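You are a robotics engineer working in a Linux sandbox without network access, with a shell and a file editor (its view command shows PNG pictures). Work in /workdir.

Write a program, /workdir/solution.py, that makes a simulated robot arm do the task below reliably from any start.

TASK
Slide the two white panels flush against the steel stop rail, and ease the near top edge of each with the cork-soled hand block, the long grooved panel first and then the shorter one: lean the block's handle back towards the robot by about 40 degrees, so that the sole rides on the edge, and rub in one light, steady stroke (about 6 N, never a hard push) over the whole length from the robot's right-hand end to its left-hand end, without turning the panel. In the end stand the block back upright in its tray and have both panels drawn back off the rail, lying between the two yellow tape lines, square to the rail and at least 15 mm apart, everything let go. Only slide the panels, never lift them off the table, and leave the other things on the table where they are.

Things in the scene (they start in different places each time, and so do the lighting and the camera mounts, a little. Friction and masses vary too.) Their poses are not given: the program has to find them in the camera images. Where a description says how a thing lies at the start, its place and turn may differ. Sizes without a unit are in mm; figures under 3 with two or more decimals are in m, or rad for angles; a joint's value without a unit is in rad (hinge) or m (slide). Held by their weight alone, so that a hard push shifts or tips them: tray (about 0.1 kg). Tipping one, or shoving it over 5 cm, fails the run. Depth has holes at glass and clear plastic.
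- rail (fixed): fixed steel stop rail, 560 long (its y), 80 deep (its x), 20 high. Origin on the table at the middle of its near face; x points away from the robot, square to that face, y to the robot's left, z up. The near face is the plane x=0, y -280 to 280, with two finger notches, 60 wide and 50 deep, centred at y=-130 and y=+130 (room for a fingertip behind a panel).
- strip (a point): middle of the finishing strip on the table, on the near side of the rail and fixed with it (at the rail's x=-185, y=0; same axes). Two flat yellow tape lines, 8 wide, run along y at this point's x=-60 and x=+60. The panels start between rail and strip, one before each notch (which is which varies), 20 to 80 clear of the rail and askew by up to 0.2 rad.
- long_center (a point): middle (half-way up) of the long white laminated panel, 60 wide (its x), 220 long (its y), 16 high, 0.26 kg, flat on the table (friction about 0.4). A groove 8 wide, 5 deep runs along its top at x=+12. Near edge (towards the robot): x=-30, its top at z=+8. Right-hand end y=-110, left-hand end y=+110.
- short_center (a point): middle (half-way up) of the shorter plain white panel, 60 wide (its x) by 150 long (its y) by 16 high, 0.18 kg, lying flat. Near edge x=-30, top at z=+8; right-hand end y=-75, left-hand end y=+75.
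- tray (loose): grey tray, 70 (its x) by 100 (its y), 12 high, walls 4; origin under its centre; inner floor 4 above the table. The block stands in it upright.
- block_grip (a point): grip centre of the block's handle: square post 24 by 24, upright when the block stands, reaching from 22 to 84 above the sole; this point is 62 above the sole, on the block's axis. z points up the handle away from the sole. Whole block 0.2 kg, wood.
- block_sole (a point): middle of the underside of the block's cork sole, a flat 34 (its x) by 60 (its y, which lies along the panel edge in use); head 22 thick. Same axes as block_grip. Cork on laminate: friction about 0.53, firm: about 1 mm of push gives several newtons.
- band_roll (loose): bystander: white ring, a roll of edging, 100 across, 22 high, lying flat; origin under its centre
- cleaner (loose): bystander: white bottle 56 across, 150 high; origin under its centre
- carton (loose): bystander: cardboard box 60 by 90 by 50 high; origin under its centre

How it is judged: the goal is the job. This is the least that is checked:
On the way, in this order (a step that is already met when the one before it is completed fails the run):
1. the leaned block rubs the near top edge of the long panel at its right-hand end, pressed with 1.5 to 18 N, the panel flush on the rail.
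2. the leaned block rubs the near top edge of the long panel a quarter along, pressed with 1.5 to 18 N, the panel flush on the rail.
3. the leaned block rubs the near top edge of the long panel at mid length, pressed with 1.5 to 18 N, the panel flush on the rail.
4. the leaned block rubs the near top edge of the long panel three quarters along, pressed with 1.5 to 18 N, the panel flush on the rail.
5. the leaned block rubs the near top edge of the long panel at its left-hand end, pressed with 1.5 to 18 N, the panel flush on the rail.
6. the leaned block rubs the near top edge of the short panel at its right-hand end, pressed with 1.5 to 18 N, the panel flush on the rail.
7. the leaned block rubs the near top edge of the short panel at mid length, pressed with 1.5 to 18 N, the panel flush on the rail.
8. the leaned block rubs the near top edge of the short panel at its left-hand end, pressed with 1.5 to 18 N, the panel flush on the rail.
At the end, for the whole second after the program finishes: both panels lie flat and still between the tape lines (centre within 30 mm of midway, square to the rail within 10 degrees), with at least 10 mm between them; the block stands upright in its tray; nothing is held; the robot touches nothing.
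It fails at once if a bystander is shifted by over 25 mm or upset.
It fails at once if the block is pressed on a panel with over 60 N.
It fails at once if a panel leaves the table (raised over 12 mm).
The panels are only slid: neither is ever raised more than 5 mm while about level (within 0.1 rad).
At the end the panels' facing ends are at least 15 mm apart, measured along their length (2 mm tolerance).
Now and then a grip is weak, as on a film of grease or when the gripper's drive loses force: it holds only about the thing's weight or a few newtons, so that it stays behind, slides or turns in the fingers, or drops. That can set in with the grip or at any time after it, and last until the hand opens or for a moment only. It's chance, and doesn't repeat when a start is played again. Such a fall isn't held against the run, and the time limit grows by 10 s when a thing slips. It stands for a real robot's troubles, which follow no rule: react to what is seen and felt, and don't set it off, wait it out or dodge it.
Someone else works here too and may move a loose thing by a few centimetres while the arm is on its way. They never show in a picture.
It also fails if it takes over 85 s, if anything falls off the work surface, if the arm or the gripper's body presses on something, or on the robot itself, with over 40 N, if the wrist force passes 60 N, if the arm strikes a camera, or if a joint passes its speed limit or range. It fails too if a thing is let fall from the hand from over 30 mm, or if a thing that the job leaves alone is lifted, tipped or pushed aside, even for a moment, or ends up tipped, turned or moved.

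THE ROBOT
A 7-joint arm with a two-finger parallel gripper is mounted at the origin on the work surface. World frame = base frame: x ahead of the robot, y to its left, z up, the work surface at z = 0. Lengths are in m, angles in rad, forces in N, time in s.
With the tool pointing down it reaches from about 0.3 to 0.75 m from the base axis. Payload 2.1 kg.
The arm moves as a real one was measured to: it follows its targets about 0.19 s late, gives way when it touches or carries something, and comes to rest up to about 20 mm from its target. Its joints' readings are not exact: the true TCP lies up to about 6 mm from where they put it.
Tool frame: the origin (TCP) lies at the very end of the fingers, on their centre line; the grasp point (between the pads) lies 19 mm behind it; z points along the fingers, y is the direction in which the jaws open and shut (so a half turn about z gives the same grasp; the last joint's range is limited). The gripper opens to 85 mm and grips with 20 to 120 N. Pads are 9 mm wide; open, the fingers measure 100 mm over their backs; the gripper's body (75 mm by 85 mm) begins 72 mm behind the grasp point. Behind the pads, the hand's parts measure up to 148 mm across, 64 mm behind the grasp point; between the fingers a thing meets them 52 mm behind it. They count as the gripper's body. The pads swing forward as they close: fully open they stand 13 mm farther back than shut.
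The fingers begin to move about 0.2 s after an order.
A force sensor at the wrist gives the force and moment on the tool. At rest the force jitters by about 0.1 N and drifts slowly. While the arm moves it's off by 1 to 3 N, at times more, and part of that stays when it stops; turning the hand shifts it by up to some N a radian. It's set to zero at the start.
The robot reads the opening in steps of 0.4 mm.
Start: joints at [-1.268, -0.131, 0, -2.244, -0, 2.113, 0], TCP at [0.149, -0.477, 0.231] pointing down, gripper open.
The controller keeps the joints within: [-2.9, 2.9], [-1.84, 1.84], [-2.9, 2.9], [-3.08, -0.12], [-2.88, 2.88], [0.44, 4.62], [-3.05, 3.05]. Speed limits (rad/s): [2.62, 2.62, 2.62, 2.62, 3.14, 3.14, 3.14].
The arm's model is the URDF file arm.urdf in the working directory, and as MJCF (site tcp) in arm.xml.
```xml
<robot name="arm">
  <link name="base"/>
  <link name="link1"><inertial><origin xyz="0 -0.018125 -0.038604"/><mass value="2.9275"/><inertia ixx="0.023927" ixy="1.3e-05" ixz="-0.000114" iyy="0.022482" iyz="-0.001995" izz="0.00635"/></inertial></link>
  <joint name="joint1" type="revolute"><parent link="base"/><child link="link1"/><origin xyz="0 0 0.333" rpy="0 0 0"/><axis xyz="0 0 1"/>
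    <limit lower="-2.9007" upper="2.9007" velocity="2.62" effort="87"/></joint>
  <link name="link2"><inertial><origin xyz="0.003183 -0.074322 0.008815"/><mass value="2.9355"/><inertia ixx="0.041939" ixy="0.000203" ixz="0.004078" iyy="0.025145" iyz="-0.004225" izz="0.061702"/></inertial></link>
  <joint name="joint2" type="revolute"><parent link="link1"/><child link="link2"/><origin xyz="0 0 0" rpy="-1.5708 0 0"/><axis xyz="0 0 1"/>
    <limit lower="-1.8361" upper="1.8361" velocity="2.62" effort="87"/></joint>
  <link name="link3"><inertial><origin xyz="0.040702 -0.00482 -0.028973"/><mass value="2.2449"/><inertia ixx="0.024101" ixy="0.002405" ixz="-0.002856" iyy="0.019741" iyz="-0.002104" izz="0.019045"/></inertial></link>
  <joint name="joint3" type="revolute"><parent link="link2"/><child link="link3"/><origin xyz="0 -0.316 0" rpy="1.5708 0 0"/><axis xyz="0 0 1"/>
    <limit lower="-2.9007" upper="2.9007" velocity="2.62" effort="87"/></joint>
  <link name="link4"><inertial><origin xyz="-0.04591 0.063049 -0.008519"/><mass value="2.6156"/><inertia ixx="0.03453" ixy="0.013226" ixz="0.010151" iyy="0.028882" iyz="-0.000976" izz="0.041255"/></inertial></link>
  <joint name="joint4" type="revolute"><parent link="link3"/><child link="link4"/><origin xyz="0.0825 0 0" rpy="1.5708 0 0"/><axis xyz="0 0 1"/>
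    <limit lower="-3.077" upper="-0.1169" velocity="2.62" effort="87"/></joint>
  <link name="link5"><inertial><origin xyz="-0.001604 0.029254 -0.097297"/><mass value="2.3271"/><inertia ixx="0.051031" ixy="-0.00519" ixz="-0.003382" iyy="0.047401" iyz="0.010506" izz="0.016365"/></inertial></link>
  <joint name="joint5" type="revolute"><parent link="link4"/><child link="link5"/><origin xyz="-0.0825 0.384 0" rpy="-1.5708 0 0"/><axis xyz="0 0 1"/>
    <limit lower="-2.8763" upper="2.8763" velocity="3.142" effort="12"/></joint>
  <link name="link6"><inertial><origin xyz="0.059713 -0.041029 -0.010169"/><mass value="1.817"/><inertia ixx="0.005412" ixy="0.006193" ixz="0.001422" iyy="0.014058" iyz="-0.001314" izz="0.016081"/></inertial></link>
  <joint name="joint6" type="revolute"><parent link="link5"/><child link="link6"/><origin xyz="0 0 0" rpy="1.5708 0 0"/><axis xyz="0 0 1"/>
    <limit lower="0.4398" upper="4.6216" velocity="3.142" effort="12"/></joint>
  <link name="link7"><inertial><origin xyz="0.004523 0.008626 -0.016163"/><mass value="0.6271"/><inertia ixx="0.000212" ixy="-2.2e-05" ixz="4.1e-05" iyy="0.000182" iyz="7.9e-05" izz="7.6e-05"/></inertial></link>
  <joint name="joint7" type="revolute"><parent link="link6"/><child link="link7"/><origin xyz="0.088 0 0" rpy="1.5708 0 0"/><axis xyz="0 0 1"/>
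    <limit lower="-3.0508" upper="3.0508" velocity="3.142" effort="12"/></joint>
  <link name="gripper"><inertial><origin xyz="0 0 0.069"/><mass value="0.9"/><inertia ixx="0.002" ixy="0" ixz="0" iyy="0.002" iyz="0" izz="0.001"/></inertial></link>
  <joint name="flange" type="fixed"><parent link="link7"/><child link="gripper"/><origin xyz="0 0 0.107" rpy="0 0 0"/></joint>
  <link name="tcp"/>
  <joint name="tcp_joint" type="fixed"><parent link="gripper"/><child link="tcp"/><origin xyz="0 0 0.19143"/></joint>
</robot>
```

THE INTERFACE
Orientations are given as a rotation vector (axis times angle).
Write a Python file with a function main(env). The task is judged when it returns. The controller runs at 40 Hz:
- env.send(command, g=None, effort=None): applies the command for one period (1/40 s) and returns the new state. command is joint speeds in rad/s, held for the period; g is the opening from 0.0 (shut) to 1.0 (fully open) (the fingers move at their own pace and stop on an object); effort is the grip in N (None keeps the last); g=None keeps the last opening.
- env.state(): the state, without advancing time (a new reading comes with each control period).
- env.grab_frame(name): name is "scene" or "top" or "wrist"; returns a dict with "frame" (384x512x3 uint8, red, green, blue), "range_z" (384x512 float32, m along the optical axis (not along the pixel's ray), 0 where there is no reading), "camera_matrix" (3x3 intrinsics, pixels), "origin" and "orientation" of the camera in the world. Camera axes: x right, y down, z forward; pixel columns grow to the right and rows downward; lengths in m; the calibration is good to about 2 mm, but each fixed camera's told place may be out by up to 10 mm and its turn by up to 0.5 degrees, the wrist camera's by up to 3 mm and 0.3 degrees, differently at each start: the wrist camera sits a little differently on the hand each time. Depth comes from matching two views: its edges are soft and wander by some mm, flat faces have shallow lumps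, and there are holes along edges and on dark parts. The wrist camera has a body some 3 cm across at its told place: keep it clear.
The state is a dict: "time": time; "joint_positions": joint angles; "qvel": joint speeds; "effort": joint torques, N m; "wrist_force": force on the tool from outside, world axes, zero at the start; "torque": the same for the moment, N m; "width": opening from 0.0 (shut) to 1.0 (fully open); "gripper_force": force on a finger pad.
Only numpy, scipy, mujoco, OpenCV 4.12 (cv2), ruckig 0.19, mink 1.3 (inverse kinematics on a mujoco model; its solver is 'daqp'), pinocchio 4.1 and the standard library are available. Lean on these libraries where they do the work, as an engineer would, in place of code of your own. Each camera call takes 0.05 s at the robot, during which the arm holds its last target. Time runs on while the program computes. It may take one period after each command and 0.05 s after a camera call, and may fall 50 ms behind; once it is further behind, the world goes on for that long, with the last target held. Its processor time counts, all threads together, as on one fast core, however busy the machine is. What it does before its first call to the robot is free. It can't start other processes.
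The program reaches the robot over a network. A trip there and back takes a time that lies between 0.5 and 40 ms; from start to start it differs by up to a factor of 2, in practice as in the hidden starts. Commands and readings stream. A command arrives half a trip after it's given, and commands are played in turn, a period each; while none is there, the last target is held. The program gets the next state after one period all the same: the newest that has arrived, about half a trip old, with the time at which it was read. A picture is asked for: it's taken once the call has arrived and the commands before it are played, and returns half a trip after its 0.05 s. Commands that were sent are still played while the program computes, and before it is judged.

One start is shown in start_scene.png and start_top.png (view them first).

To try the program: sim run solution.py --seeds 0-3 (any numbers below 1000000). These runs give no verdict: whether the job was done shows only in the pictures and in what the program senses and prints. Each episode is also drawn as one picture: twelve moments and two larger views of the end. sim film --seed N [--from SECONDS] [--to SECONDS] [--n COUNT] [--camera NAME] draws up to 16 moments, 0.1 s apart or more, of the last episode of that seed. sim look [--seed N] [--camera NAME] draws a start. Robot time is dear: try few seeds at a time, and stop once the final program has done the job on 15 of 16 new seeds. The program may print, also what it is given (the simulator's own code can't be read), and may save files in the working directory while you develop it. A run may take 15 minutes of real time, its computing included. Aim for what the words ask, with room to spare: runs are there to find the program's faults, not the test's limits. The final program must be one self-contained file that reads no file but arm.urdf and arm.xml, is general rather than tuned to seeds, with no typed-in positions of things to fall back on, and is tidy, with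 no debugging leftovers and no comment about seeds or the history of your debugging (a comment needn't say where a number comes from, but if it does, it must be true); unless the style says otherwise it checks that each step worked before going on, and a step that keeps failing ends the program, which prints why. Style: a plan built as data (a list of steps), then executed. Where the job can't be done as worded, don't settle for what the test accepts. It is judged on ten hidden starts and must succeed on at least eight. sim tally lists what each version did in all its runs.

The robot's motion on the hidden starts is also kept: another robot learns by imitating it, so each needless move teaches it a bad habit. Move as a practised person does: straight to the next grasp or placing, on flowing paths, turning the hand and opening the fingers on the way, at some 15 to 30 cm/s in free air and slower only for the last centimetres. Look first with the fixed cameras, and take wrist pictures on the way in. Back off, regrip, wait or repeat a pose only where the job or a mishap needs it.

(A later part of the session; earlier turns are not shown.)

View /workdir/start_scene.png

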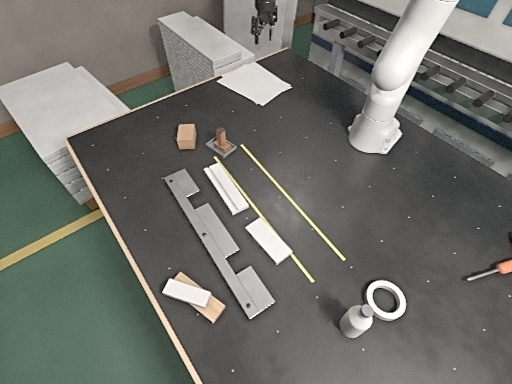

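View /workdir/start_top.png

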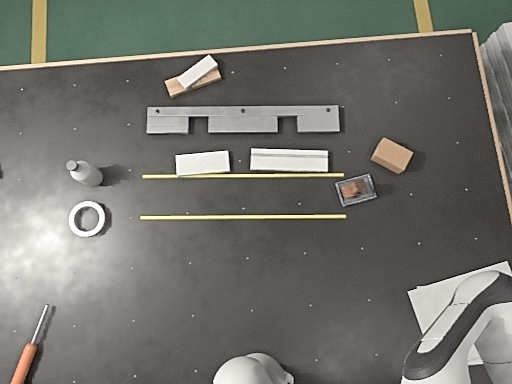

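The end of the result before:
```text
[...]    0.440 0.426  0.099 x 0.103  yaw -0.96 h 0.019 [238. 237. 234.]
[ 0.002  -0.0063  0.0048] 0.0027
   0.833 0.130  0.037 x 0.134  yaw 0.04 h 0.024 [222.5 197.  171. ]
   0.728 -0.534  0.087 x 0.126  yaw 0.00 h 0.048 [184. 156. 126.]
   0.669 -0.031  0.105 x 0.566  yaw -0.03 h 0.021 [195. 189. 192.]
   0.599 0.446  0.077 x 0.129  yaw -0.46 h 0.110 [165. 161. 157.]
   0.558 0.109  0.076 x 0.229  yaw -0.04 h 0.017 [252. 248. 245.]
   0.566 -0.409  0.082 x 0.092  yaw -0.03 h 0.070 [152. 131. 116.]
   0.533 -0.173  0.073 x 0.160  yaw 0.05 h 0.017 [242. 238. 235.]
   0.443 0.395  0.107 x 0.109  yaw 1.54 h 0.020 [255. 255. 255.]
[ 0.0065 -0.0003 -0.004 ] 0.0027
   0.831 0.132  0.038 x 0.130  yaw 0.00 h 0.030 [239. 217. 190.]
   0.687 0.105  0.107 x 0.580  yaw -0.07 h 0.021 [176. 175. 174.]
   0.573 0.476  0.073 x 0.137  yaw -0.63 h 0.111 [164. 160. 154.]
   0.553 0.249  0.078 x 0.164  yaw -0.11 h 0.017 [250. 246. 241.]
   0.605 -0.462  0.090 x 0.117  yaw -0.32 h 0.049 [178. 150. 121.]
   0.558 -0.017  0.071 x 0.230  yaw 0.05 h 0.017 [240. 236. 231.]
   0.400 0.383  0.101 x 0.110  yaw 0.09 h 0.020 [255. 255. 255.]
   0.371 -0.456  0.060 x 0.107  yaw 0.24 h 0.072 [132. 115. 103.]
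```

```bash
cd /workdir; cat > kin.py <<'E'
import numpy as np, mujoco, mink, time
from scipy.spatial.transform import Rotation as Rot
model=mujoco.MjModel.from_xml_path('arm.xml')
Q0=np.array([-1.268,-0.131,0,-2.244,0,2.113,0])
R0=np.array([[0,-1,0],[-1,0,0],[0,0,-1.]])
def rot(yaw,lean=0,roll=0): return Rot.from_euler('ZYX',[yaw,-lean,roll]).as_matrix()@R0
data=mujoco.MjData(model)
def fk(q):
    data.qpos[:]=q;mujoco.mj_kinematics(model,data);return data.site_xpos[0].copy(),data.site_xmat[0].reshape(3,3).copy()
def jac(q):
    fk(q);mujoco.mj_comPos(model,data);J=np.zeros((6,7));mujoco.mj_jacSite(model,data,J[:3],J[3:],0);return J
class IK:
    def __init__(s,q):
        s.c=mink.Configuration(model,q.copy());s.t=mink.FrameTask('tcp','site',1.,.3,lm_damping=1e-3);s.p=mink.PostureTask(model,np.array([0,0,1,0,.3,0,0])*.01,gain=.03);s.p.set_target(Q0)
        s.l=[mink.ConfigurationLimit(model)]
    def step(s,p,R):
        s.t.set_target(mink.SE3.from_rotation_and_translation(mink.SO3.from_matrix(R),p))
        v=mink.solve_ik(s.c,[s.t,s.p],.025,'daqp',1e-5,limits=s.l);s.c.integrate_inplace(v,.025);return s.c.q
if __name__=='__main__':
  np.set_printoptions(precision=2,suppress=True)
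  for x in (.51,.6,.69):
    ik=IK(Q0);pts=[[.149,-.477,.23,.3,0],[.45,-.42,.05,0,0],[x-.028,-.34,.049,0,.7]]+[[x-.028,y,.049,0,.7] for y in (-.2,-.1,0,.1,.2,.34)]
    for a,b in zip(pts,pts[1:]):
        a,b=np.array(a),np.array(b);n=int(np.linalg.norm(b[:3]-a[:3])/.003);vm=0;t=time.time()
        for u in np.linspace(0,1,n):
            c=a+(b-a)*u;q0=ik.c.q;q=ik.step(c[:3],rot(c[3],c[4]));vm=max(vm,abs(q-q0).max()*40)
        print(b,q,'err %.4f vmax %.2f sv %.3f ms %.2f'%(np.linalg.norm(fk(q)[0]-b[:3]),vm,np.linalg.svd(jac(q))[1][-1],(time.time()-t)/n*1e3))
E
python kin.py
```

```text
[ 0.45 -0.42  0.05  0.    0.  ] [-0.76  0.45  0.01 -1.97 -0.    2.42  0.82] err 0.0000 vmax 0.31 sv 0.185 ms 0.12
[ 0.48 -0.34  0.05  0.    0.7 ] [-0.83  0.31  0.15 -2.33  1.71  2.76 -0.74] err 0.0004 vmax 3.61 sv 0.131 ms 0.12
[ 0.48 -0.2   0.05  0.    0.7 ] [-0.47  0.16  0.06 -2.52  2.21  2.82 -0.99] err 0.0000 vmax 0.49 sv 0.113 ms 0.10
[ 0.48 -0.1   0.05  0.    0.7 ] [-0.21  0.11  0.02 -2.57  2.64  2.88 -1.23] err 0.0000 vmax 0.59 sv 0.112 ms 0.10
[0.48 0.   0.05 0.   0.7 ] [ 1.19  0.21 -1.09 -2.6   2.88  2.88 -1.11] err 0.0002 vmax 4.85 sv 0.067 ms 0.10
[0.48 0.1  0.05 0.   0.7 ] [ 1.65  0.48 -1.19 -2.53  2.88  2.95 -0.65] err 0.0000 vmax 1.21 sv 0.107 ms 0.10
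[0.48 0.2  0.05 0.   0.7 ] [ 1.81  0.69 -1.08 -2.39  2.68  3.08 -0.12] err 0.0000 vmax 0.80 sv 0.149 ms 0.10
[0.48 0.34 0.05 0.   0.7 ] [ 1.61  0.68 -0.62 -2.14  1.98  3.42  0.69] err 0.0002 vmax 1.01 sv 0.058 ms 0.11
[ 0.45 -0.42  0.05  0.    0.  ] [-0.76  0.45  0.01 -1.97 -0.    2.42  0.82] err 0.0000 vmax 0.31 sv 0.185 ms 0.10
[ 0.57 -0.34  0.05  0.    0.7 ] [-0.72  0.46  0.17 -2.11  1.62  2.85 -0.56] err 0.0001 vmax 1.99 sv 0.117 ms 0.11
[ 0.57 -0.2   0.05  0.    0.7 ] [-0.37  0.34  0.06 -2.26  2.14  2.92 -0.84] err 0.0000 vmax 0.48 sv 0.103 ms 0.11
[ 0.57 -0.1   0.05  0.    0.7 ] [-0.11  0.3  -0.02 -2.29  2.56  2.97 -1.1 ] err 0.0000 vmax 0.56 sv 0.103 ms 0.11
[0.57 0.   0.05 0.   0.7 ] [ 0.44  0.31 -0.38 -2.29  2.88  3.   -1.18] err 0.0001 vmax 1.46 sv 0.109 ms 0.12
[0.57 0.1  0.05 0.   0.7 ] [ 1.08  0.47 -0.78 -2.24  2.88  3.05 -0.82] err 0.0000 vmax 1.21 sv 0.119 ms 0.11
[0.57 0.2  0.05 0.   0.7 ] [ 1.33  0.64 -0.81 -2.1   2.77  3.17 -0.45] err 0.0000 vmax 0.81 sv 0.130 ms 0.11
[0.57 0.34 0.05 0.   0.7 ] [ 1.18  0.72 -0.36 -1.85  2.04  3.5   0.39] err 0.0001 vmax 0.92 sv 0.065 ms 0.11
[ 0.45 -0.42  0.05  0.    0.  ] [-0.76  0.45  0.01 -1.97 -0.    2.42  0.82] err 0.0000 vmax 0.31 sv 0.185 ms 0.11
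[ 0.66 -0.34  0.05  0.    0.7 ] [-0.64  0.62  0.18 -1.87  1.39  2.92 -0.27] err 0.0000 vmax 1.15 sv 0.107 ms 0.11
[ 0.66 -0.2   0.05  0.    0.7 ] [-0.33  0.52  0.09 -1.99  1.92  3.01 -0.57] err 0.0000 vmax 0.48 sv 0.082 ms 0.12
[ 0.66 -0.1   0.05  0.    0.7 ] [-0.06  0.49 -0.02 -2.    2.31  3.07 -0.79] err 0.0000 vmax 0.49 sv 0.085 ms 0.12
[0.66 0.   0.05 0.   0.7 ] [ 0.27  0.5  -0.2  -1.97  2.67  3.12 -0.96] err 0.0000 vmax 0.49 sv 0.101 ms 0.12
[0.66 0.1  0.05 0.   0.7 ] [ 0.67  0.59 -0.43 -1.9   2.78  3.18 -0.82] err 0.0000 vmax 0.51 sv 0.111 ms 0.12
[0.66 0.2  0.05 0.   0.7 ] [ 0.94  0.71 -0.49 -1.81  2.42  3.27 -0.22] err 0.0000 vmax 0.88 sv 0.088 ms 0.12
[0.66 0.34 0.05 0.   0.7 ] [ 0.73  0.87  0.01 -1.45  2.06  3.67  0.05] err 0.0000 vmax 0.87 sv 0.073 ms 0.12
```

```bash
cd /workdir; cat > kin2.py <<'E'
from kin import *
np.set_printoptions(precision=2,suppress=True)
import sys
for w3,w5,gain in ((1,1,.03),(1,1.5,.03),(1,2.5,.03)):
  print('==',w3,w5,gain)
  for x,yaw in ((.53,.15),(.53,-.15),(.6,0),(.68,.15),(.68,-.15)):
    ik=IK(Q0);ik.p=mink.PostureTask(model,np.array([0,0,w3,0,w5,0,0])*.01,gain=gain);ik.p.set_target(Q0)
    pts=[[.149,-.477,.23,.3,0],[.45,-.42,.05,0,0]]+[[x-.028-np.sin(yaw)*y,y,.049,yaw,.7] for y in (-.3,-.1,0,.1,.32)]+[[.45,-.42,.1,0,0]]
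    for k,(a,b) in enumerate(zip(pts,pts[1:])):
        a,b=np.array(a),np.array(b);n=max(60*(k<2),int(np.linalg.norm(b[:3]-a[:3])/(.002 if 2<=k<6 else .006)));vm=0;t=time.time()
        for u in np.linspace(0,1,n):
            c=a+(b-a)*u;q0=ik.c.q;q=ik.step(c[:3],rot(c[3],c[4]));vm=max(vm,abs(q-q0).max()*40)
        if k: print(b,q,'err %.4f vmax %.2f sv %.3f'%(np.linalg.norm(fk(q)[0]-b[:3]),vm,np.linalg.svd(jac(q))[1][-1]))
    print()
E
python kin2.py
```

```text
== 1 1 0.03
[ 0.55 -0.3   0.05  0.15  0.7 ] [-1.63  0.71  1.06 -2.36  0.6   3.21 -0.03] err 0.0003 vmax 1.21 sv 0.152
[ 0.52 -0.1   0.05  0.15  0.7 ] [-1.17  0.45  0.74 -2.77 -0.27  3.68  1.13] err 0.0000 vmax 0.64 sv 0.103
[0.5  0.   0.05 0.15 0.7 ] [-0.43  0.33  0.3  -2.86 -0.17  3.86  1.41] err 0.0000 vmax 0.63 sv 0.129
[0.49 0.1  0.05 0.15 0.7 ] [ 0.21  0.31  0.05 -2.88  0.12  3.89  1.56] err 0.0000 vmax 0.57 sv 0.154
[0.45 0.32 0.05 0.15 0.7 ] [ 1.39  0.46 -0.42 -2.57  0.87  3.61  1.58] err 0.0000 vmax 0.49 sv 0.081
[ 0.45 -0.42  0.1   0.    0.  ] [-0.53  0.37 -0.24 -1.95  0.12  2.31  0.74] err 0.0001 vmax 3.17 sv 0.180

[ 0.46 -0.3   0.05 -0.15  0.7 ] [-1.9   0.76  1.23 -2.67  0.5   3.59  0.21] err 0.0002 vmax 2.18 sv 0.141
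[ 0.49 -0.1   0.05 -0.15  0.7 ] [-0.48  0.32  0.24 -2.88 -0.01  3.89  1.46] err 0.0000 vmax 0.96 sv 0.143
[ 0.5   0.    0.05 -0.15  0.7 ] [ 0.17  0.32 -0.01 -2.85  0.29  3.87  1.59] err 0.0000 vmax 0.58 sv 0.140
[ 0.52  0.1   0.05 -0.15  0.7 ] [ 0.7   0.37 -0.21 -2.72  0.63  3.75  1.61] err 0.0000 vmax 0.46 sv 0.107
[ 0.55  0.32  0.05 -0.15  0.7 ] [ 1.71  0.8  -0.95 -2.33  0.39  3.17  2.36] err 0.0000 vmax 0.67 sv 0.170
[ 0.45 -0.42  0.1   0.    0.  ] [-0.62  0.37 -0.14 -1.95  0.07  2.32  0.77] err 0.0001 vmax 1.67 sv 0.182

[ 0.57 -0.3   0.05  0.    0.7 ] [-1.5   0.72  0.97 -2.36  0.38  3.36  0.35] err 0.0002 vmax 1.20 sv 0.160
[ 0.57 -0.1   0.05  0.    0.7 ] [-0.65  0.42  0.37 -2.63 -0.15  3.7   1.37] err 0.0000 vmax 0.64 sv 0.137
[0.57 0.   0.05 0.   0.7 ] [-0.07  0.38  0.08 -2.67  0.04  3.75  1.52] err 0.0000 vmax 0.51 sv 0.158
[0.57 0.1  0.05 0.   0.7 ] [ 0.44  0.4  -0.13 -2.62  0.31  3.71  1.59] err 0.0000 vmax 0.43 sv 0.136
[0.57 0.32 0.05 0.   0.7 ] [ 1.49  0.71 -0.78 -2.31  0.44  3.32  2.07] err 0.0000 vmax 0.44 sv 0.146
[ 0.45 -0.42  0.1   0.    0.  ] [-0.71  0.36 -0.04 -1.95  0.02  2.32  0.81] err 0.0001 vmax 2.09 sv 0.183

[ 0.7  -0.3   0.05  0.15  0.7 ] [-1.09  0.8   0.7  -1.92  0.39  3.09  0.35] err 0.0001 vmax 0.65 sv 0.150
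[ 0.67 -0.1   0.05  0.15  0.7 ] [-0.82  0.61  0.59 -2.32 -0.09  3.46  1.09] err 0.0000 vmax 0.31 sv 0.154
[0.65 0.   0.05 0.15 0.7 ] [-0.37  0.51  0.31 -2.41 -0.1   3.57  1.38] err 0.0000 vmax 0.41 sv 0.148
[0.64 0.1  0.05 0.15 0.7 ] [ 0.13  0.48  0.04 -2.44  0.05  3.61  1.53] err 0.0000 vmax 0.41 sv 0.153
[0.6  0.32 0.05 0.15 0.7 ] [ 1.15  0.63 -0.53 -2.26  0.36  3.42  1.84] err 0.0000 vmax 0.39 sv 0.140
[ 0.45 -0.42  0.1   0.    0.  ] [-0.78  0.36  0.04 -1.95 -0.02  2.32  0.83] err 0.0001 vmax 1.91 sv 0.183

[ 0.61 -0.3   0.05 -0.15  0.7 ] [-1.22  0.66  0.75 -2.3   0.24  3.45  0.74] err 0.0001 vmax 0.91 sv 0.156
[ 0.64 -0.1   0.05 -0.15  0.7 ] [-0.22  0.48  0.07 -2.44  0.05  3.61  1.5 ] err 0.0000 vmax 0.59 sv 0.153
[ 0.65  0.    0.05 -0.15  0.7 ] [ 0.27  0.5  -0.18 -2.4   0.24  3.58  1.61] err 0.0000 vmax 0.41 sv 0.140
[ 0.67  0.1   0.05 -0.15  0.7 ] [ 0.74  0.59 -0.45 -2.3   0.37  3.47  1.77] err 0.0000 vmax 0.39 sv 0.133
[ 0.7   0.32  0.05 -0.15  0.7 ] [ 1.2   0.88 -0.75 -1.88  0.05  3.07  2.46] err 0.0000 vmax 0.35 sv 0.171
[ 0.45 -0.42  0.1   0.    0.  ] [-0.73  0.36 -0.03 -1.95  0.01  2.32  0.81] err 0.0001 vmax 1.15 sv 0.183

== 1 1.5 0.03
[ 0.55 -0.3   0.05  0.15  0.7 ] [-1.67  0.74  1.03 -2.39  0.2   3.23  0.32] err 0.0001 vmax 1.04 sv 0.165
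[ 0.52 -0.1   0.05  0.15  0.7 ] [-1.26  0.49  0.85 -2.78 -0.16  3.67  1.01] err 0.0000 vmax 0.42 sv 0.106
[0.5  0.   0.05 0.15 0.7 ] [-0.53  0.34  0.41 -2.86 -0.13  3.85  1.36] err 0.0000 vmax 0.67 sv 0.124
[0.49 0.1  0.05 0.15 0.7 ] [ 0.23  0.31  0.03 -2.88  0.11  3.89  1.57] err 0.0000 vmax 0.66 sv 0.154
[0.45 0.32 0.05 0.15 0.7 ] [ 1.7   0.54 -0.78 -2.64  0.47  3.53  2.02] err 0.0000 vmax 0.56 sv 0.104
[ 0.45 -0.42  0.1   0.    0.  ] [-0.54  0.37 -0.22 -1.95  0.11  2.31  0.75] err 0.0001 vmax 1.29 sv 0.180

[ 0.46 -0.3   0.05 -0.15  0.7 ] [-1.84  0.64  1.08 -2.7   0.13  3.56  0.58] err 0.0001 vmax 1.47 sv 0.128
[ 0.49 -0.1   0.05 -0.15  0.7 ] [-0.48  0.32  0.24 -2.88 -0.01  3.89  1.46] err 0.0000 vmax 0.69 sv 0.143
[ 0.5   0.    0.05 -0.15  0.7 ] [ 0.25  0.32 -0.11 -2.86  0.25  3.87  1.64] err 0.0000 vmax 0.64 sv 0.136
[ 0.52  0.1   0.05 -0.15  0.7 ] [ 0.93  0.39 -0.46 -2.75  0.49  3.72  1.77] err 0.0000 vmax 0.57 sv 0.103
[ 0.55  0.32  0.05 -0.15  0.7 ] [ 1.69  0.78 -0.97 -2.34  0.15  3.18  2.56] err 0.0000 vmax 0.56 sv 0.172
[ 0.45 -0.42  0.1   0.    0.  ] [-0.64  0.37 -0.12 -1.95  0.06  2.32  0.78] err 0.0001 vmax 2.24 sv 0.182

[ 0.57 -0.3   0.05  0.    0.7 ] [-1.49  0.7   0.92 -2.37  0.15  3.36  0.57] err 0.0001 vmax 0.92 sv 0.163
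[ 0.57 -0.1   0.05  0.    0.7 ] [-0.71  0.43  0.44 -2.63 -0.1   3.69  1.31] err 0.0000 vmax 0.52 sv 0.137
[0.57 0.   0.05 0.   0.7 ] [-0.06  0.38  0.07 -2.67  0.04  3.75  1.52] err 0.0000 vmax 0.53 sv 0.158
[0.57 0.1  0.05 0.   0.7 ] [ 0.54  0.41 -0.25 -2.63  0.24  3.7   1.68] err 0.0000 vmax 0.51 sv 0.137
[0.57 0.32 0.05 0.   0.7 ] [ 1.5   0.71 -0.84 -2.33  0.19  3.32  2.3 ] err 0.0000 vmax 0.48 sv 0.162
[ 0.45 -0.42  0.1   0.    0.  ] [-0.74  0.36 -0.01 -1.95  0.01  2.32  0.82] err 0.0001 vmax 2.58 sv 0.183

[ 0.7  -0.3   0.05  0.15  0.7 ] [-1.15  0.83  0.73 -1.93  0.17  3.11  0.52] err 0.0001 vmax 0.58 sv 0.163
[ 0.67 -0.1   0.05  0.15  0.7 ] [-0.83  0.62  0.61 -2.32 -0.05  3.46  1.05] err 0.0000 vmax 0.27 sv 0.156
[0.65 0.   0.05 0.15 0.7 ] [-0.4   0.51  0.35 -2.41 -0.06  3.57  1.33] err 0.0000 vmax 0.42 sv 0.149
[0.64 0.1  0.05 0.15 0.7 ] [ 0.14  0.48  0.02 -2.44  0.04  3.61  1.54] err 0.0000 vmax 0.45 sv 0.153
[0.6  0.32 0.05 0.15 0.7 ] [ 1.19  0.64 -0.6  -2.28  0.18  3.42  2.03] err 0.0000 vmax 0.44 sv 0.156
[ 0.45 -0.42  0.1   0.    0.  ] [-0.8   0.36  0.05 -1.95 -0.03  2.32  0.84] err 0.0001 vmax 2.02 sv 0.183

[ 0.61 -0.3   0.05 -0.15  0.7 ] [-1.19  0.64  0.69 -2.31  0.11  3.45  0.88] err 0.0000 vmax 0.80 sv 0.158
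[ 0.64 -0.1   0.05 -0.15  0.7 ] [-0.2   0.48  0.05 -2.44  0.03  3.61  1.52] err 0.0000 vmax 0.45 sv 0.154
[ 0.65  0.    0.05 -0.15  0.7 ] [ 0.34  0.51 -0.26 -2.41  0.15  3.58  1.71] err 0.0000 vmax 0.45 sv 0.146
[ 0.67  0.1   0.05 -0.15  0.7 ] [ 0.8   0.61 -0.55 -2.31  0.19  3.46  1.95] err 0.0000 vmax 0.42 sv 0.149
[ 0.7   0.32  0.05 -0.15  0.7 ] [ 1.19  0.88 -0.75 -1.88  0.02  3.07  2.49] err 0.0000 vmax 0.30 sv 0.170
[ 0.45 -0.42  0.1   0.    0.  ] [-0.74  0.36 -0.01 -1.95  0.01  2.32  0.82] err 0.0001 vmax 1.23 sv 0.183

== 1 2.5 0.03
[ 0.55 -0.3   0.05  0.15  0.7 ] [-1.67  0.74  1.01 -2.39  0.06  3.23  0.42] err 0.0001 vmax 0.93 sv 0.166
[ 0.52 -0.1   0.05  0.15  0.7 ] [-1.32  0.52  0.93 -2.78 -0.06  3.67  0.91] err 0.0000 vmax 0.34 sv 0.108
[0.5  0.   0.05 0.15 0.7 ] [-0.65  0.36  0.54 -2.87 -0.06  3.85  1.28] err 0.0000 vmax 0.73 sv 0.118
[0.49 0.1  0.05 0.15 0.7 ] [ 0.29  0.31 -0.04 -2.88  0.09  3.89  1.59] err 0.0000 vmax 0.78 sv 0.152
[0.45 0.32 0.05 0.15 0.7 ] [ 1.81  0.6  -0.96 -2.67  0.15  3.51  2.33] err 0.0000 vmax 0.73 sv 0.122
[ 0.45 -0.42  0.1   0.    0.  ] [-0.53  0.37 -0.23 -1.95  0.12  2.31  0.74] err 0.0001 vmax 3.87 sv 0.180

[ 0.46 -0.3   0.05 -0.15  0.7 ] [-1.82  0.62  1.04 -2.7   0.04  3.55  0.67] err 0.0001 vmax 1.16 sv 0.125
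[ 0.49 -0.1   0.05 -0.15  0.7 ] [-0.5   0.32  0.26 -2.88 -0.    3.89  1.44] err 0.0000 vmax 0.77 sv 0.142
[ 0.5   0.    0.05 -0.15  0.7 ] [ 0.42  0.33 -0.29 -2.86  0.18  3.86  1.72] err 0.0000 vmax 0.78 sv 0.129
[ 0.52  0.1   0.05 -0.15  0.7 ] [ 1.21  0.47 -0.79 -2.77  0.23  3.68  2.07] err 0.0000 vmax 0.72 sv 0.104
[ 0.55  0.32  0.05 -0.15  0.7 ] [ 1.68  0.77 -0.98 -2.34  0.05  3.19  2.64] err 0.0000 vmax 0.47 sv 0.172
[ 0.45 -0.42  0.1   0.    0.  ] [-0.67  0.37 -0.09 -1.95  0.04  2.32  0.79] err 0.0001 vmax 2.97 sv 0.182

[ 0.57 -0.3   0.05  0.    0.7 ] [-1.48  0.7   0.89 -2.38  0.05  3.36  0.66] err 0.0000 vmax 0.80 sv 0.162
[ 0.57 -0.1   0.05  0.    0.7 ] [-0.76  0.44  0.51 -2.63 -0.05  3.69  1.25] err 0.0000 vmax 0.52 sv 0.137
[0.57 0.   0.05 0.   0.7 ] [-0.04  0.38  0.05 -2.67  0.03  3.75  1.54] err 0.0000 vmax 0.62 sv 0.158
[0.57 0.1  0.05 0.   0.7 ] [ 0.68  0.43 -0.41 -2.63  0.13  3.69  1.8 ] err 0.0000 vmax 0.61 sv 0.137
[0.57 0.32 0.05 0.   0.7 ] [ 1.5   0.71 -0.86 -2.34  0.07  3.32  2.41] err 0.0000 vmax 0.53 sv 0.165
[ 0.45 -0.42  0.1   0.    0.  ] [-0.76  0.36  0.01 -1.95 -0.    2.32  0.82] err 0.0001 vmax 3.03 sv 0.183

[ 0.7  -0.3   0.05  0.15  0.7 ] [-1.17  0.84  0.74 -1.94  0.06  3.11  0.61] err 0.0000 vmax 0.59 sv 0.169
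[ 0.67 -0.1   0.05  0.15  0.7 ] [-0.84  0.62  0.63 -2.32 -0.02  3.46  1.02] err 0.0000 vmax 0.25 sv 0.157
[0.65 0.   0.05 0.15 0.7 ] [-0.42  0.52  0.38 -2.41 -0.02  3.57  1.29] err 0.0000 vmax 0.42 sv 0.150
[0.64 0.1  0.05 0.15 0.7 ] [ 0.16  0.48  0.   -2.44  0.02  3.61  1.56] err 0.0000 vmax 0.49 sv 0.154
[0.6  0.32 0.05 0.15 0.7 ] [ 1.21  0.65 -0.65 -2.28  0.07  3.42  2.14] err 0.0000 vmax 0.48 sv 0.160
[ 0.45 -0.42  0.1   0.    0.  ] [-0.8   0.37  0.06 -1.95 -0.03  2.32  0.84] err 0.0000 vmax 2.11 sv 0.183

[ 0.61 -0.3   0.05 -0.15  0.7 ] [-1.18  0.64  0.66 -2.31  0.04  3.45  0.95] err 0.0000 vmax 0.80 sv 0.158
[ 0.64 -0.1   0.05 -0.15  0.7 ] [-0.19  0.48  0.04 -2.44  0.02  3.61  1.54] err 0.0000 vmax 0.49 sv 0.154
[ 0.65  0.    0.05 -0.15  0.7 ] [ 0.39  0.51 -0.34 -2.41  0.07  3.57  1.8 ] err 0.0000 vmax 0.50 sv 0.149
[ 0.67  0.1   0.05 -0.15  0.7 ] [ 0.83  0.62 -0.6  -2.32  0.07  3.46  2.07] err 0.0000 vmax 0.43 sv 0.155
[ 0.7   0.32  0.05 -0.15  0.7 ] [ 1.19  0.87 -0.74 -1.88  0.01  3.07  2.5 ] err 0.0000 vmax 0.27 sv 0.169
[ 0.45 -0.42  0.1   0.    0.  ] [-0.75  0.36  0.   -1.95 -0.    2.32  0.82] err 0.0001 vmax 1.34 sv 0.183
```

```bash
cd /workdir; cat kin.py | sed '/^if __name__/,$d' > ident.py; cat >> ident.py <<'E'
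import pickle
def main(env):
    ik=IK(Q0);ik.p=mink.PostureTask(model,np.array([.3,.3,1,.3,1.5,.3,.3])*.01,gain=.02);ik.p.set_target(Q0)
    log=[];pics=[];qt=Q0.copy();cur=np.array([.149,-.477,.231,.303,0])
    def go(b,T,hold=0,g=None,stop=None):
        nonlocal qt,cur
        a=cur;b=np.array(b);n=int(T*40)
        for i in range(n+int(hold*40)):
            u=min(1,(i+1)/n);u=u*u*(3-2*u);c=a+(b-a)*u
            q=ik.step(c[:3],rot(c[3],c[4]));s=env.send((q-qt)*40,g);qt=q.copy();log.append((qt,s));cur=c
            if stop and s['wrist_force'][2]>stop: break
    def pic(): pics.append((env.grab_frame('wrist'),env.state()))
    go([.40,-.37,.2,0,0],1.8,.8);pic()
    go([.55,-.16,.15,0,0],1.8,.8);pic()
    go([.56,.1,.10,0,0],1.8,.8,g=.3);pic()
    go([.42,.0,.05,0,0],1.5,.8,g=0);pic()
    go([.42,.0,-.035,0,0],4,.0,stop=15);go(cur,.1,.8)
    go([.42,.0,.06,0,0],2,.5)
    go([.55,-.25,.1,0,.7],2.5,.8);pic()
    go([.55,.0,.1,0,.7],4,.6)
    go([.55,.25,.1,0,.7],4,.6)
    go([.56,.25,.088,0,.7],1.5,.6)
    go([.55,.25,.1,0,.7],1.5,.6)
    go([.42,-.3,.15,0,0],3,.8,g=1)
    pickle.dump((log,pics),open('data/ident.pkl','wb'))
E
sim run ident.py --seeds 0
cat > pl.py <<'E'
import numpy as np,cv2
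def plot(fn,t,panels,W=1500,h=190):
    ims=[];cols=[(0,0,220),(0,160,0),(220,0,0),(0,160,200),(200,0,200),(160,160,0),(0,0,0)]
    for name,Y in panels:
        Y=np.array(Y,float).reshape(len(t),-1);im=np.full((h,W,3),255,'u1');lo,hi=np.nanmin(Y),np.nanmax(Y)+1e-9
        X=60+(t-t[0])/(t[-1]-t[0])*(W-70);f=lambda y:h-12-(y-lo)/(hi-lo)*(h-24)
        st=10**np.floor(np.log10((hi-lo)/2));st*=(2 if (hi-lo)/st>8 else 1)
        for y in np.arange(np.ceil(lo/st),hi/st)*st:
            cv2.line(im,(60,int(f(y))),(W,int(f(y))),(220,)*3);cv2.putText(im,'%.3g'%y,(2,int(f(y))+4),0,.4,(0,0,0))
        for x in np.arange(np.ceil(t[0]),t[-1],1 if t[-1]-t[0]<40 else 2):
            xx=int(np.interp(x,t,X));cv2.line(im,(xx,0),(xx,h),(230,)*3);cv2.putText(im,'%d'%x,(xx,h-1),0,.35,(0,0,0))
        for k in range(Y.shape[1]): cv2.polylines(im,[np.c_[X,f(Y[:,k])].astype('i4')],False,cols[k],1,cv2.LINE_AA)
        cv2.putText(im,name,(70,14),0,.5,(0,0,0));ims.append(im)
    cv2.imwrite(fn,np.vstack(ims))
E
cat > an.py <<'E'
from kin import *;from pl import *;import pickle
log,pics=pickle.load(open('data/ident.pkl','rb'))
qt=np.array([l[0] for l in log]);g=lambda k:np.array([l[1][k] for l in log]);t=g('time');q=g('joint_positions')
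P=np.array([fk(x)[0] for x in q]);Pt=np.array([fk(x)[0] for x in qt])
qd=np.vstack([qt[:1].repeat(7,0),qt[:-7]]);Pd=np.array([fk(x)[0] for x in qd])
plot('m.png',t,[('P',P),('P-Pdelayed mm',(P-Pd)*1e3),('q-qd 1-4',(q-qd)[:,:4]),('q-qd 5-7',(q-qd)[:,4:]),('qvel',g('qvel')),('F',g('wrist_force')),('T',g('torque')),('w',g('width'))])
E
python an.py
```

View /workdir/m.png

```text
seed 0: ran (37.98 s)
  peaks (forces smoothed over 0.04 s; joint_speed as a share of its limit): {'wrist_N': 15.77, 'joint_speed': 0.74}
seed 0 drawn, picture: /workdir/pics/film_9_0.png
1 run
```

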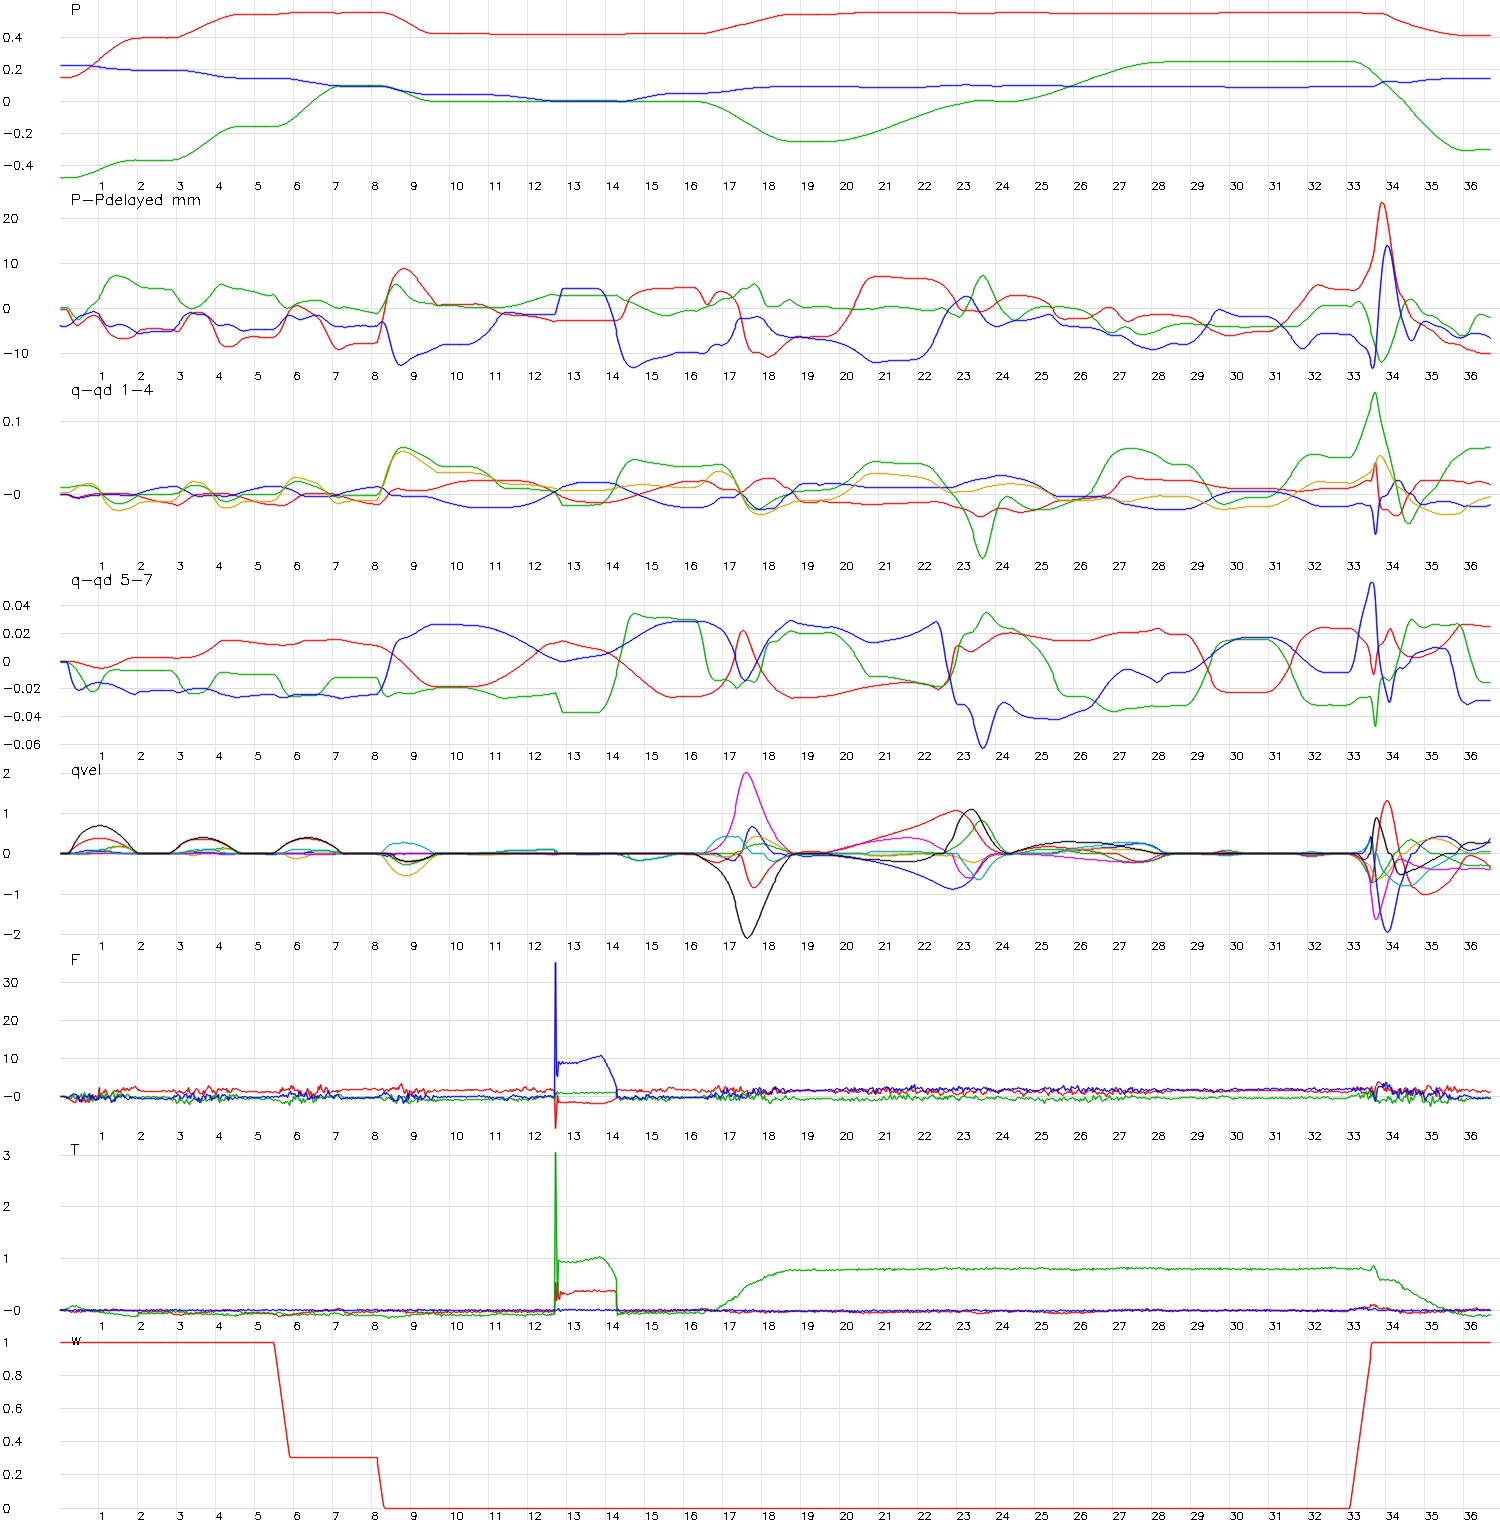

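```bash
cd /workdir; cat > fit.py <<'E'
from kin import *;from pl import *;import pickle
from scipy.optimize import least_squares
np.set_printoptions(precision=3,suppress=True,linewidth=150)
log,pics=pickle.load(open('data/ident.pkl','rb'))
qt=np.array([l[0] for l in log]);g=lambda k:np.array([l[1][k] for l in log]);t=g('time');q=g('joint_positions');v=g('qvel');e=g('effort')
print(t[:5],np.unique(np.diff(t).round(3),return_counts=True))
a=np.gradient(v,t,axis=0);ID=[];G=[];Js=[]
for i in range(len(t)):
    data.qpos[:]=q[i];data.qvel[:]=v[i];data.qacc[:]=a[i];mujoco.mj_inverse(model,data);ID.append(data.qfrc_inverse.copy());G.append(data.qfrc_bias.copy());Js.append(jac(q[i]))
ID,G,Js=map(np.array,(ID,G,Js));free=(t<12.5)|(t>14.4)
def lag(x,d):
    i=np.arange(len(x));return np.array([np.interp(i-d,i,c) for c in x.T]).T
def res(p):
    er=lag(qt,p[0])-q
    K=np.einsum('nij,i,nik->njk',Js,np.repeat(p[1:3],3),Js)+np.diag(p[5:12]);D=np.einsum('nij,i,nik->njk',Js,np.repeat(p[3:5],3),Js)+np.diag(p[12:19])
    return np.einsum('njk,nk->nj',K,er)-np.einsum('njk,nk->nj',D,v)+p[19:26]-(e-G)
p=np.r_[2,750,15,37,2,40,30,50,25,35,25,10,4,6,5,5,3,2,1,np.zeros(7)]
r=least_squares(lambda p:res(p).ravel(),p,loss='soft_l1',f_scale=.1);p=r.x
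print(p[:5],p[5:12],p[12:19],p[19:],res(p).std(0),sep='\n')
plot('m.png',t[free],[(f'j{j+1} eff-ID, vel',np.c_[(e-ID)[free,j],np.tanh(v[free,j]/.02),res(p)[free,j]]) for j in range(7)])
E
python fit.py
```

View /workdir/m.png

```text
[0.025 0.05  0.075 0.1   0.125] (array([0.025, 0.075]), array([1451,    5]))
[  2.188 194.685   6.975  16.003   1.576]
[46.682 36.342 44.726 34.077 33.932 23.229 12.202]
[5.459 7.637 5.084 6.964 3.262 1.487 1.185]
[-0.065 -0.173 -0.074  0.144  0.004  0.047 -0.058]
[0.33  0.327 0.335 0.312 0.097 0.147 0.083]
```

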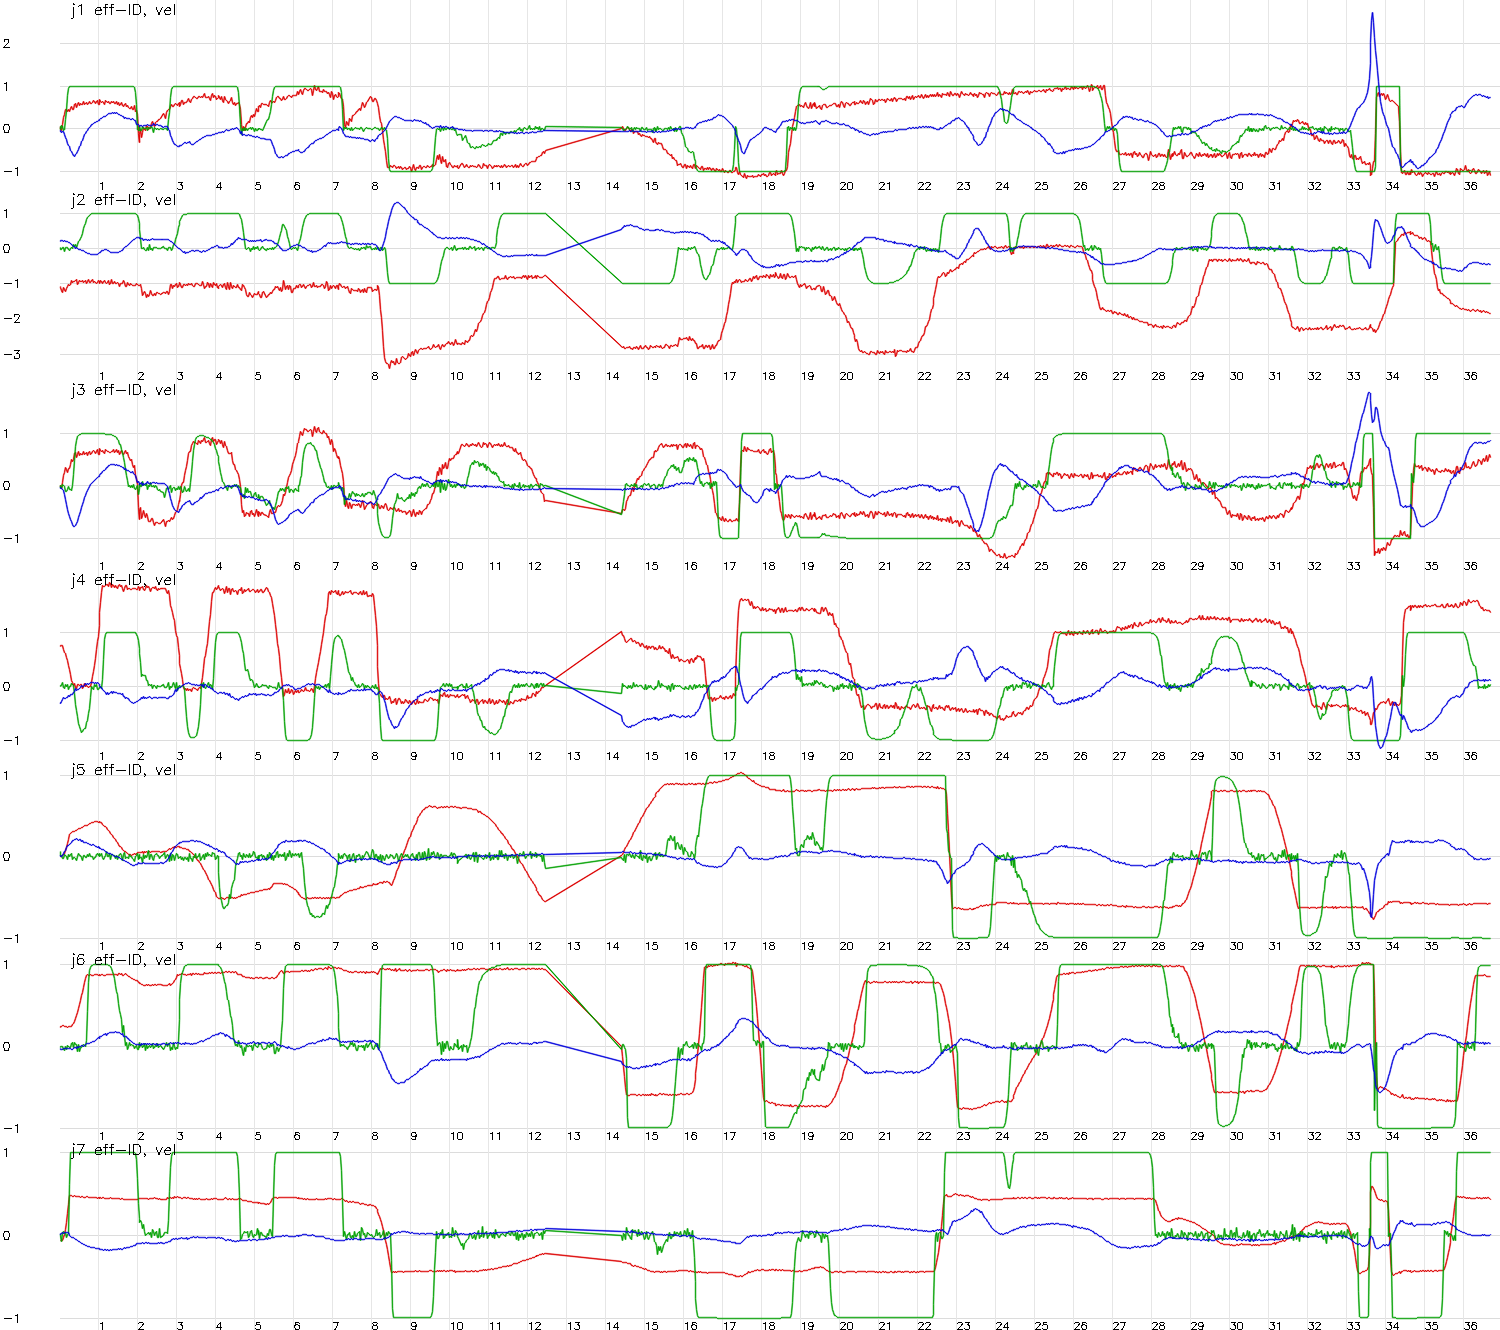

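```bash
cd /workdir; cat >> fit.py <<'E'
Rs=np.array([fk(x)[1] for x in q])
def gw(w):
    f=np.array([0,0,9.81]);W=np.c_[np.tile(f*w[0],(len(t),1)),np.cross(Rs@w[1:4],f)];return np.einsum('nij,ni->nj',Js,W)
r=least_squares(lambda p:(res(p)+gw(p[26:30])).ravel(),np.r_[p,0,0,0,0],loss='soft_l1',f_scale=.1);p=r.x
print(p[:5],p[5:12],p[12:19],p[19:26],p[26:],r.fun.reshape(-1,7).std(0),sep='\n')
mv=(abs(v)>.02)&free[:,None]
r2=least_squares(lambda p:((e-ID-gw(p[:4])-p[4:11]*np.sign(v)-p[11:18]*v-p[18:25])*mv).ravel(),np.zeros(25),loss='soft_l1',f_scale=.1);x=r2.x
print(x[:4],x[4:11],x[11:18],x[18:],r2.fun.reshape(-1,7).std(0),sep='\n')
F=g('wrist_force');T=g('torque')
plot('m.png',t[free],[('F',F[free]),('T',T[free]),('res',r.fun.reshape(-1,7)[free])],h=400)
E
python fit.py
```

View /workdir/m.png

```text
[0.025 0.05  0.075 0.1   0.125] (array([0.025, 0.075]), array([1451,    5]))
[  2.188 194.685   6.975  16.003   1.576]
[46.682 36.342 44.726 34.077 33.932 23.229 12.202]
[5.459 7.637 5.084 6.964 3.262 1.487 1.185]
[-0.065 -0.173 -0.074  0.144  0.004  0.047 -0.058]
[0.33  0.327 0.335 0.312 0.097 0.147 0.083]
[  2.139 190.862   4.99   15.8     1.235]
[46.098 37.03  45.734 31.897 33.094 25.657 12.876]
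[5.453 8.057 5.239 6.427 3.207 1.966 1.261]
[-0.068  0.066 -0.055 -0.001 -0.     0.06  -0.069]
[ 0.084 -0.008  0.006 -0.044]
[0.328 0.307 0.319 0.291 0.107 0.132 0.105]
[ 0.208 -0.    -0.003 -0.047]
[0.779 0.982 0.689 0.879 0.715 0.762 0.44 ]
[ 0.145 -0.155  0.019  0.004  0.071  0.083  0.011]
[-0.117 -0.911  0.11  -0.109  0.174 -0.036 -0.001]
[0.111 0.088 0.074 0.047 0.013 0.037 0.012]
```

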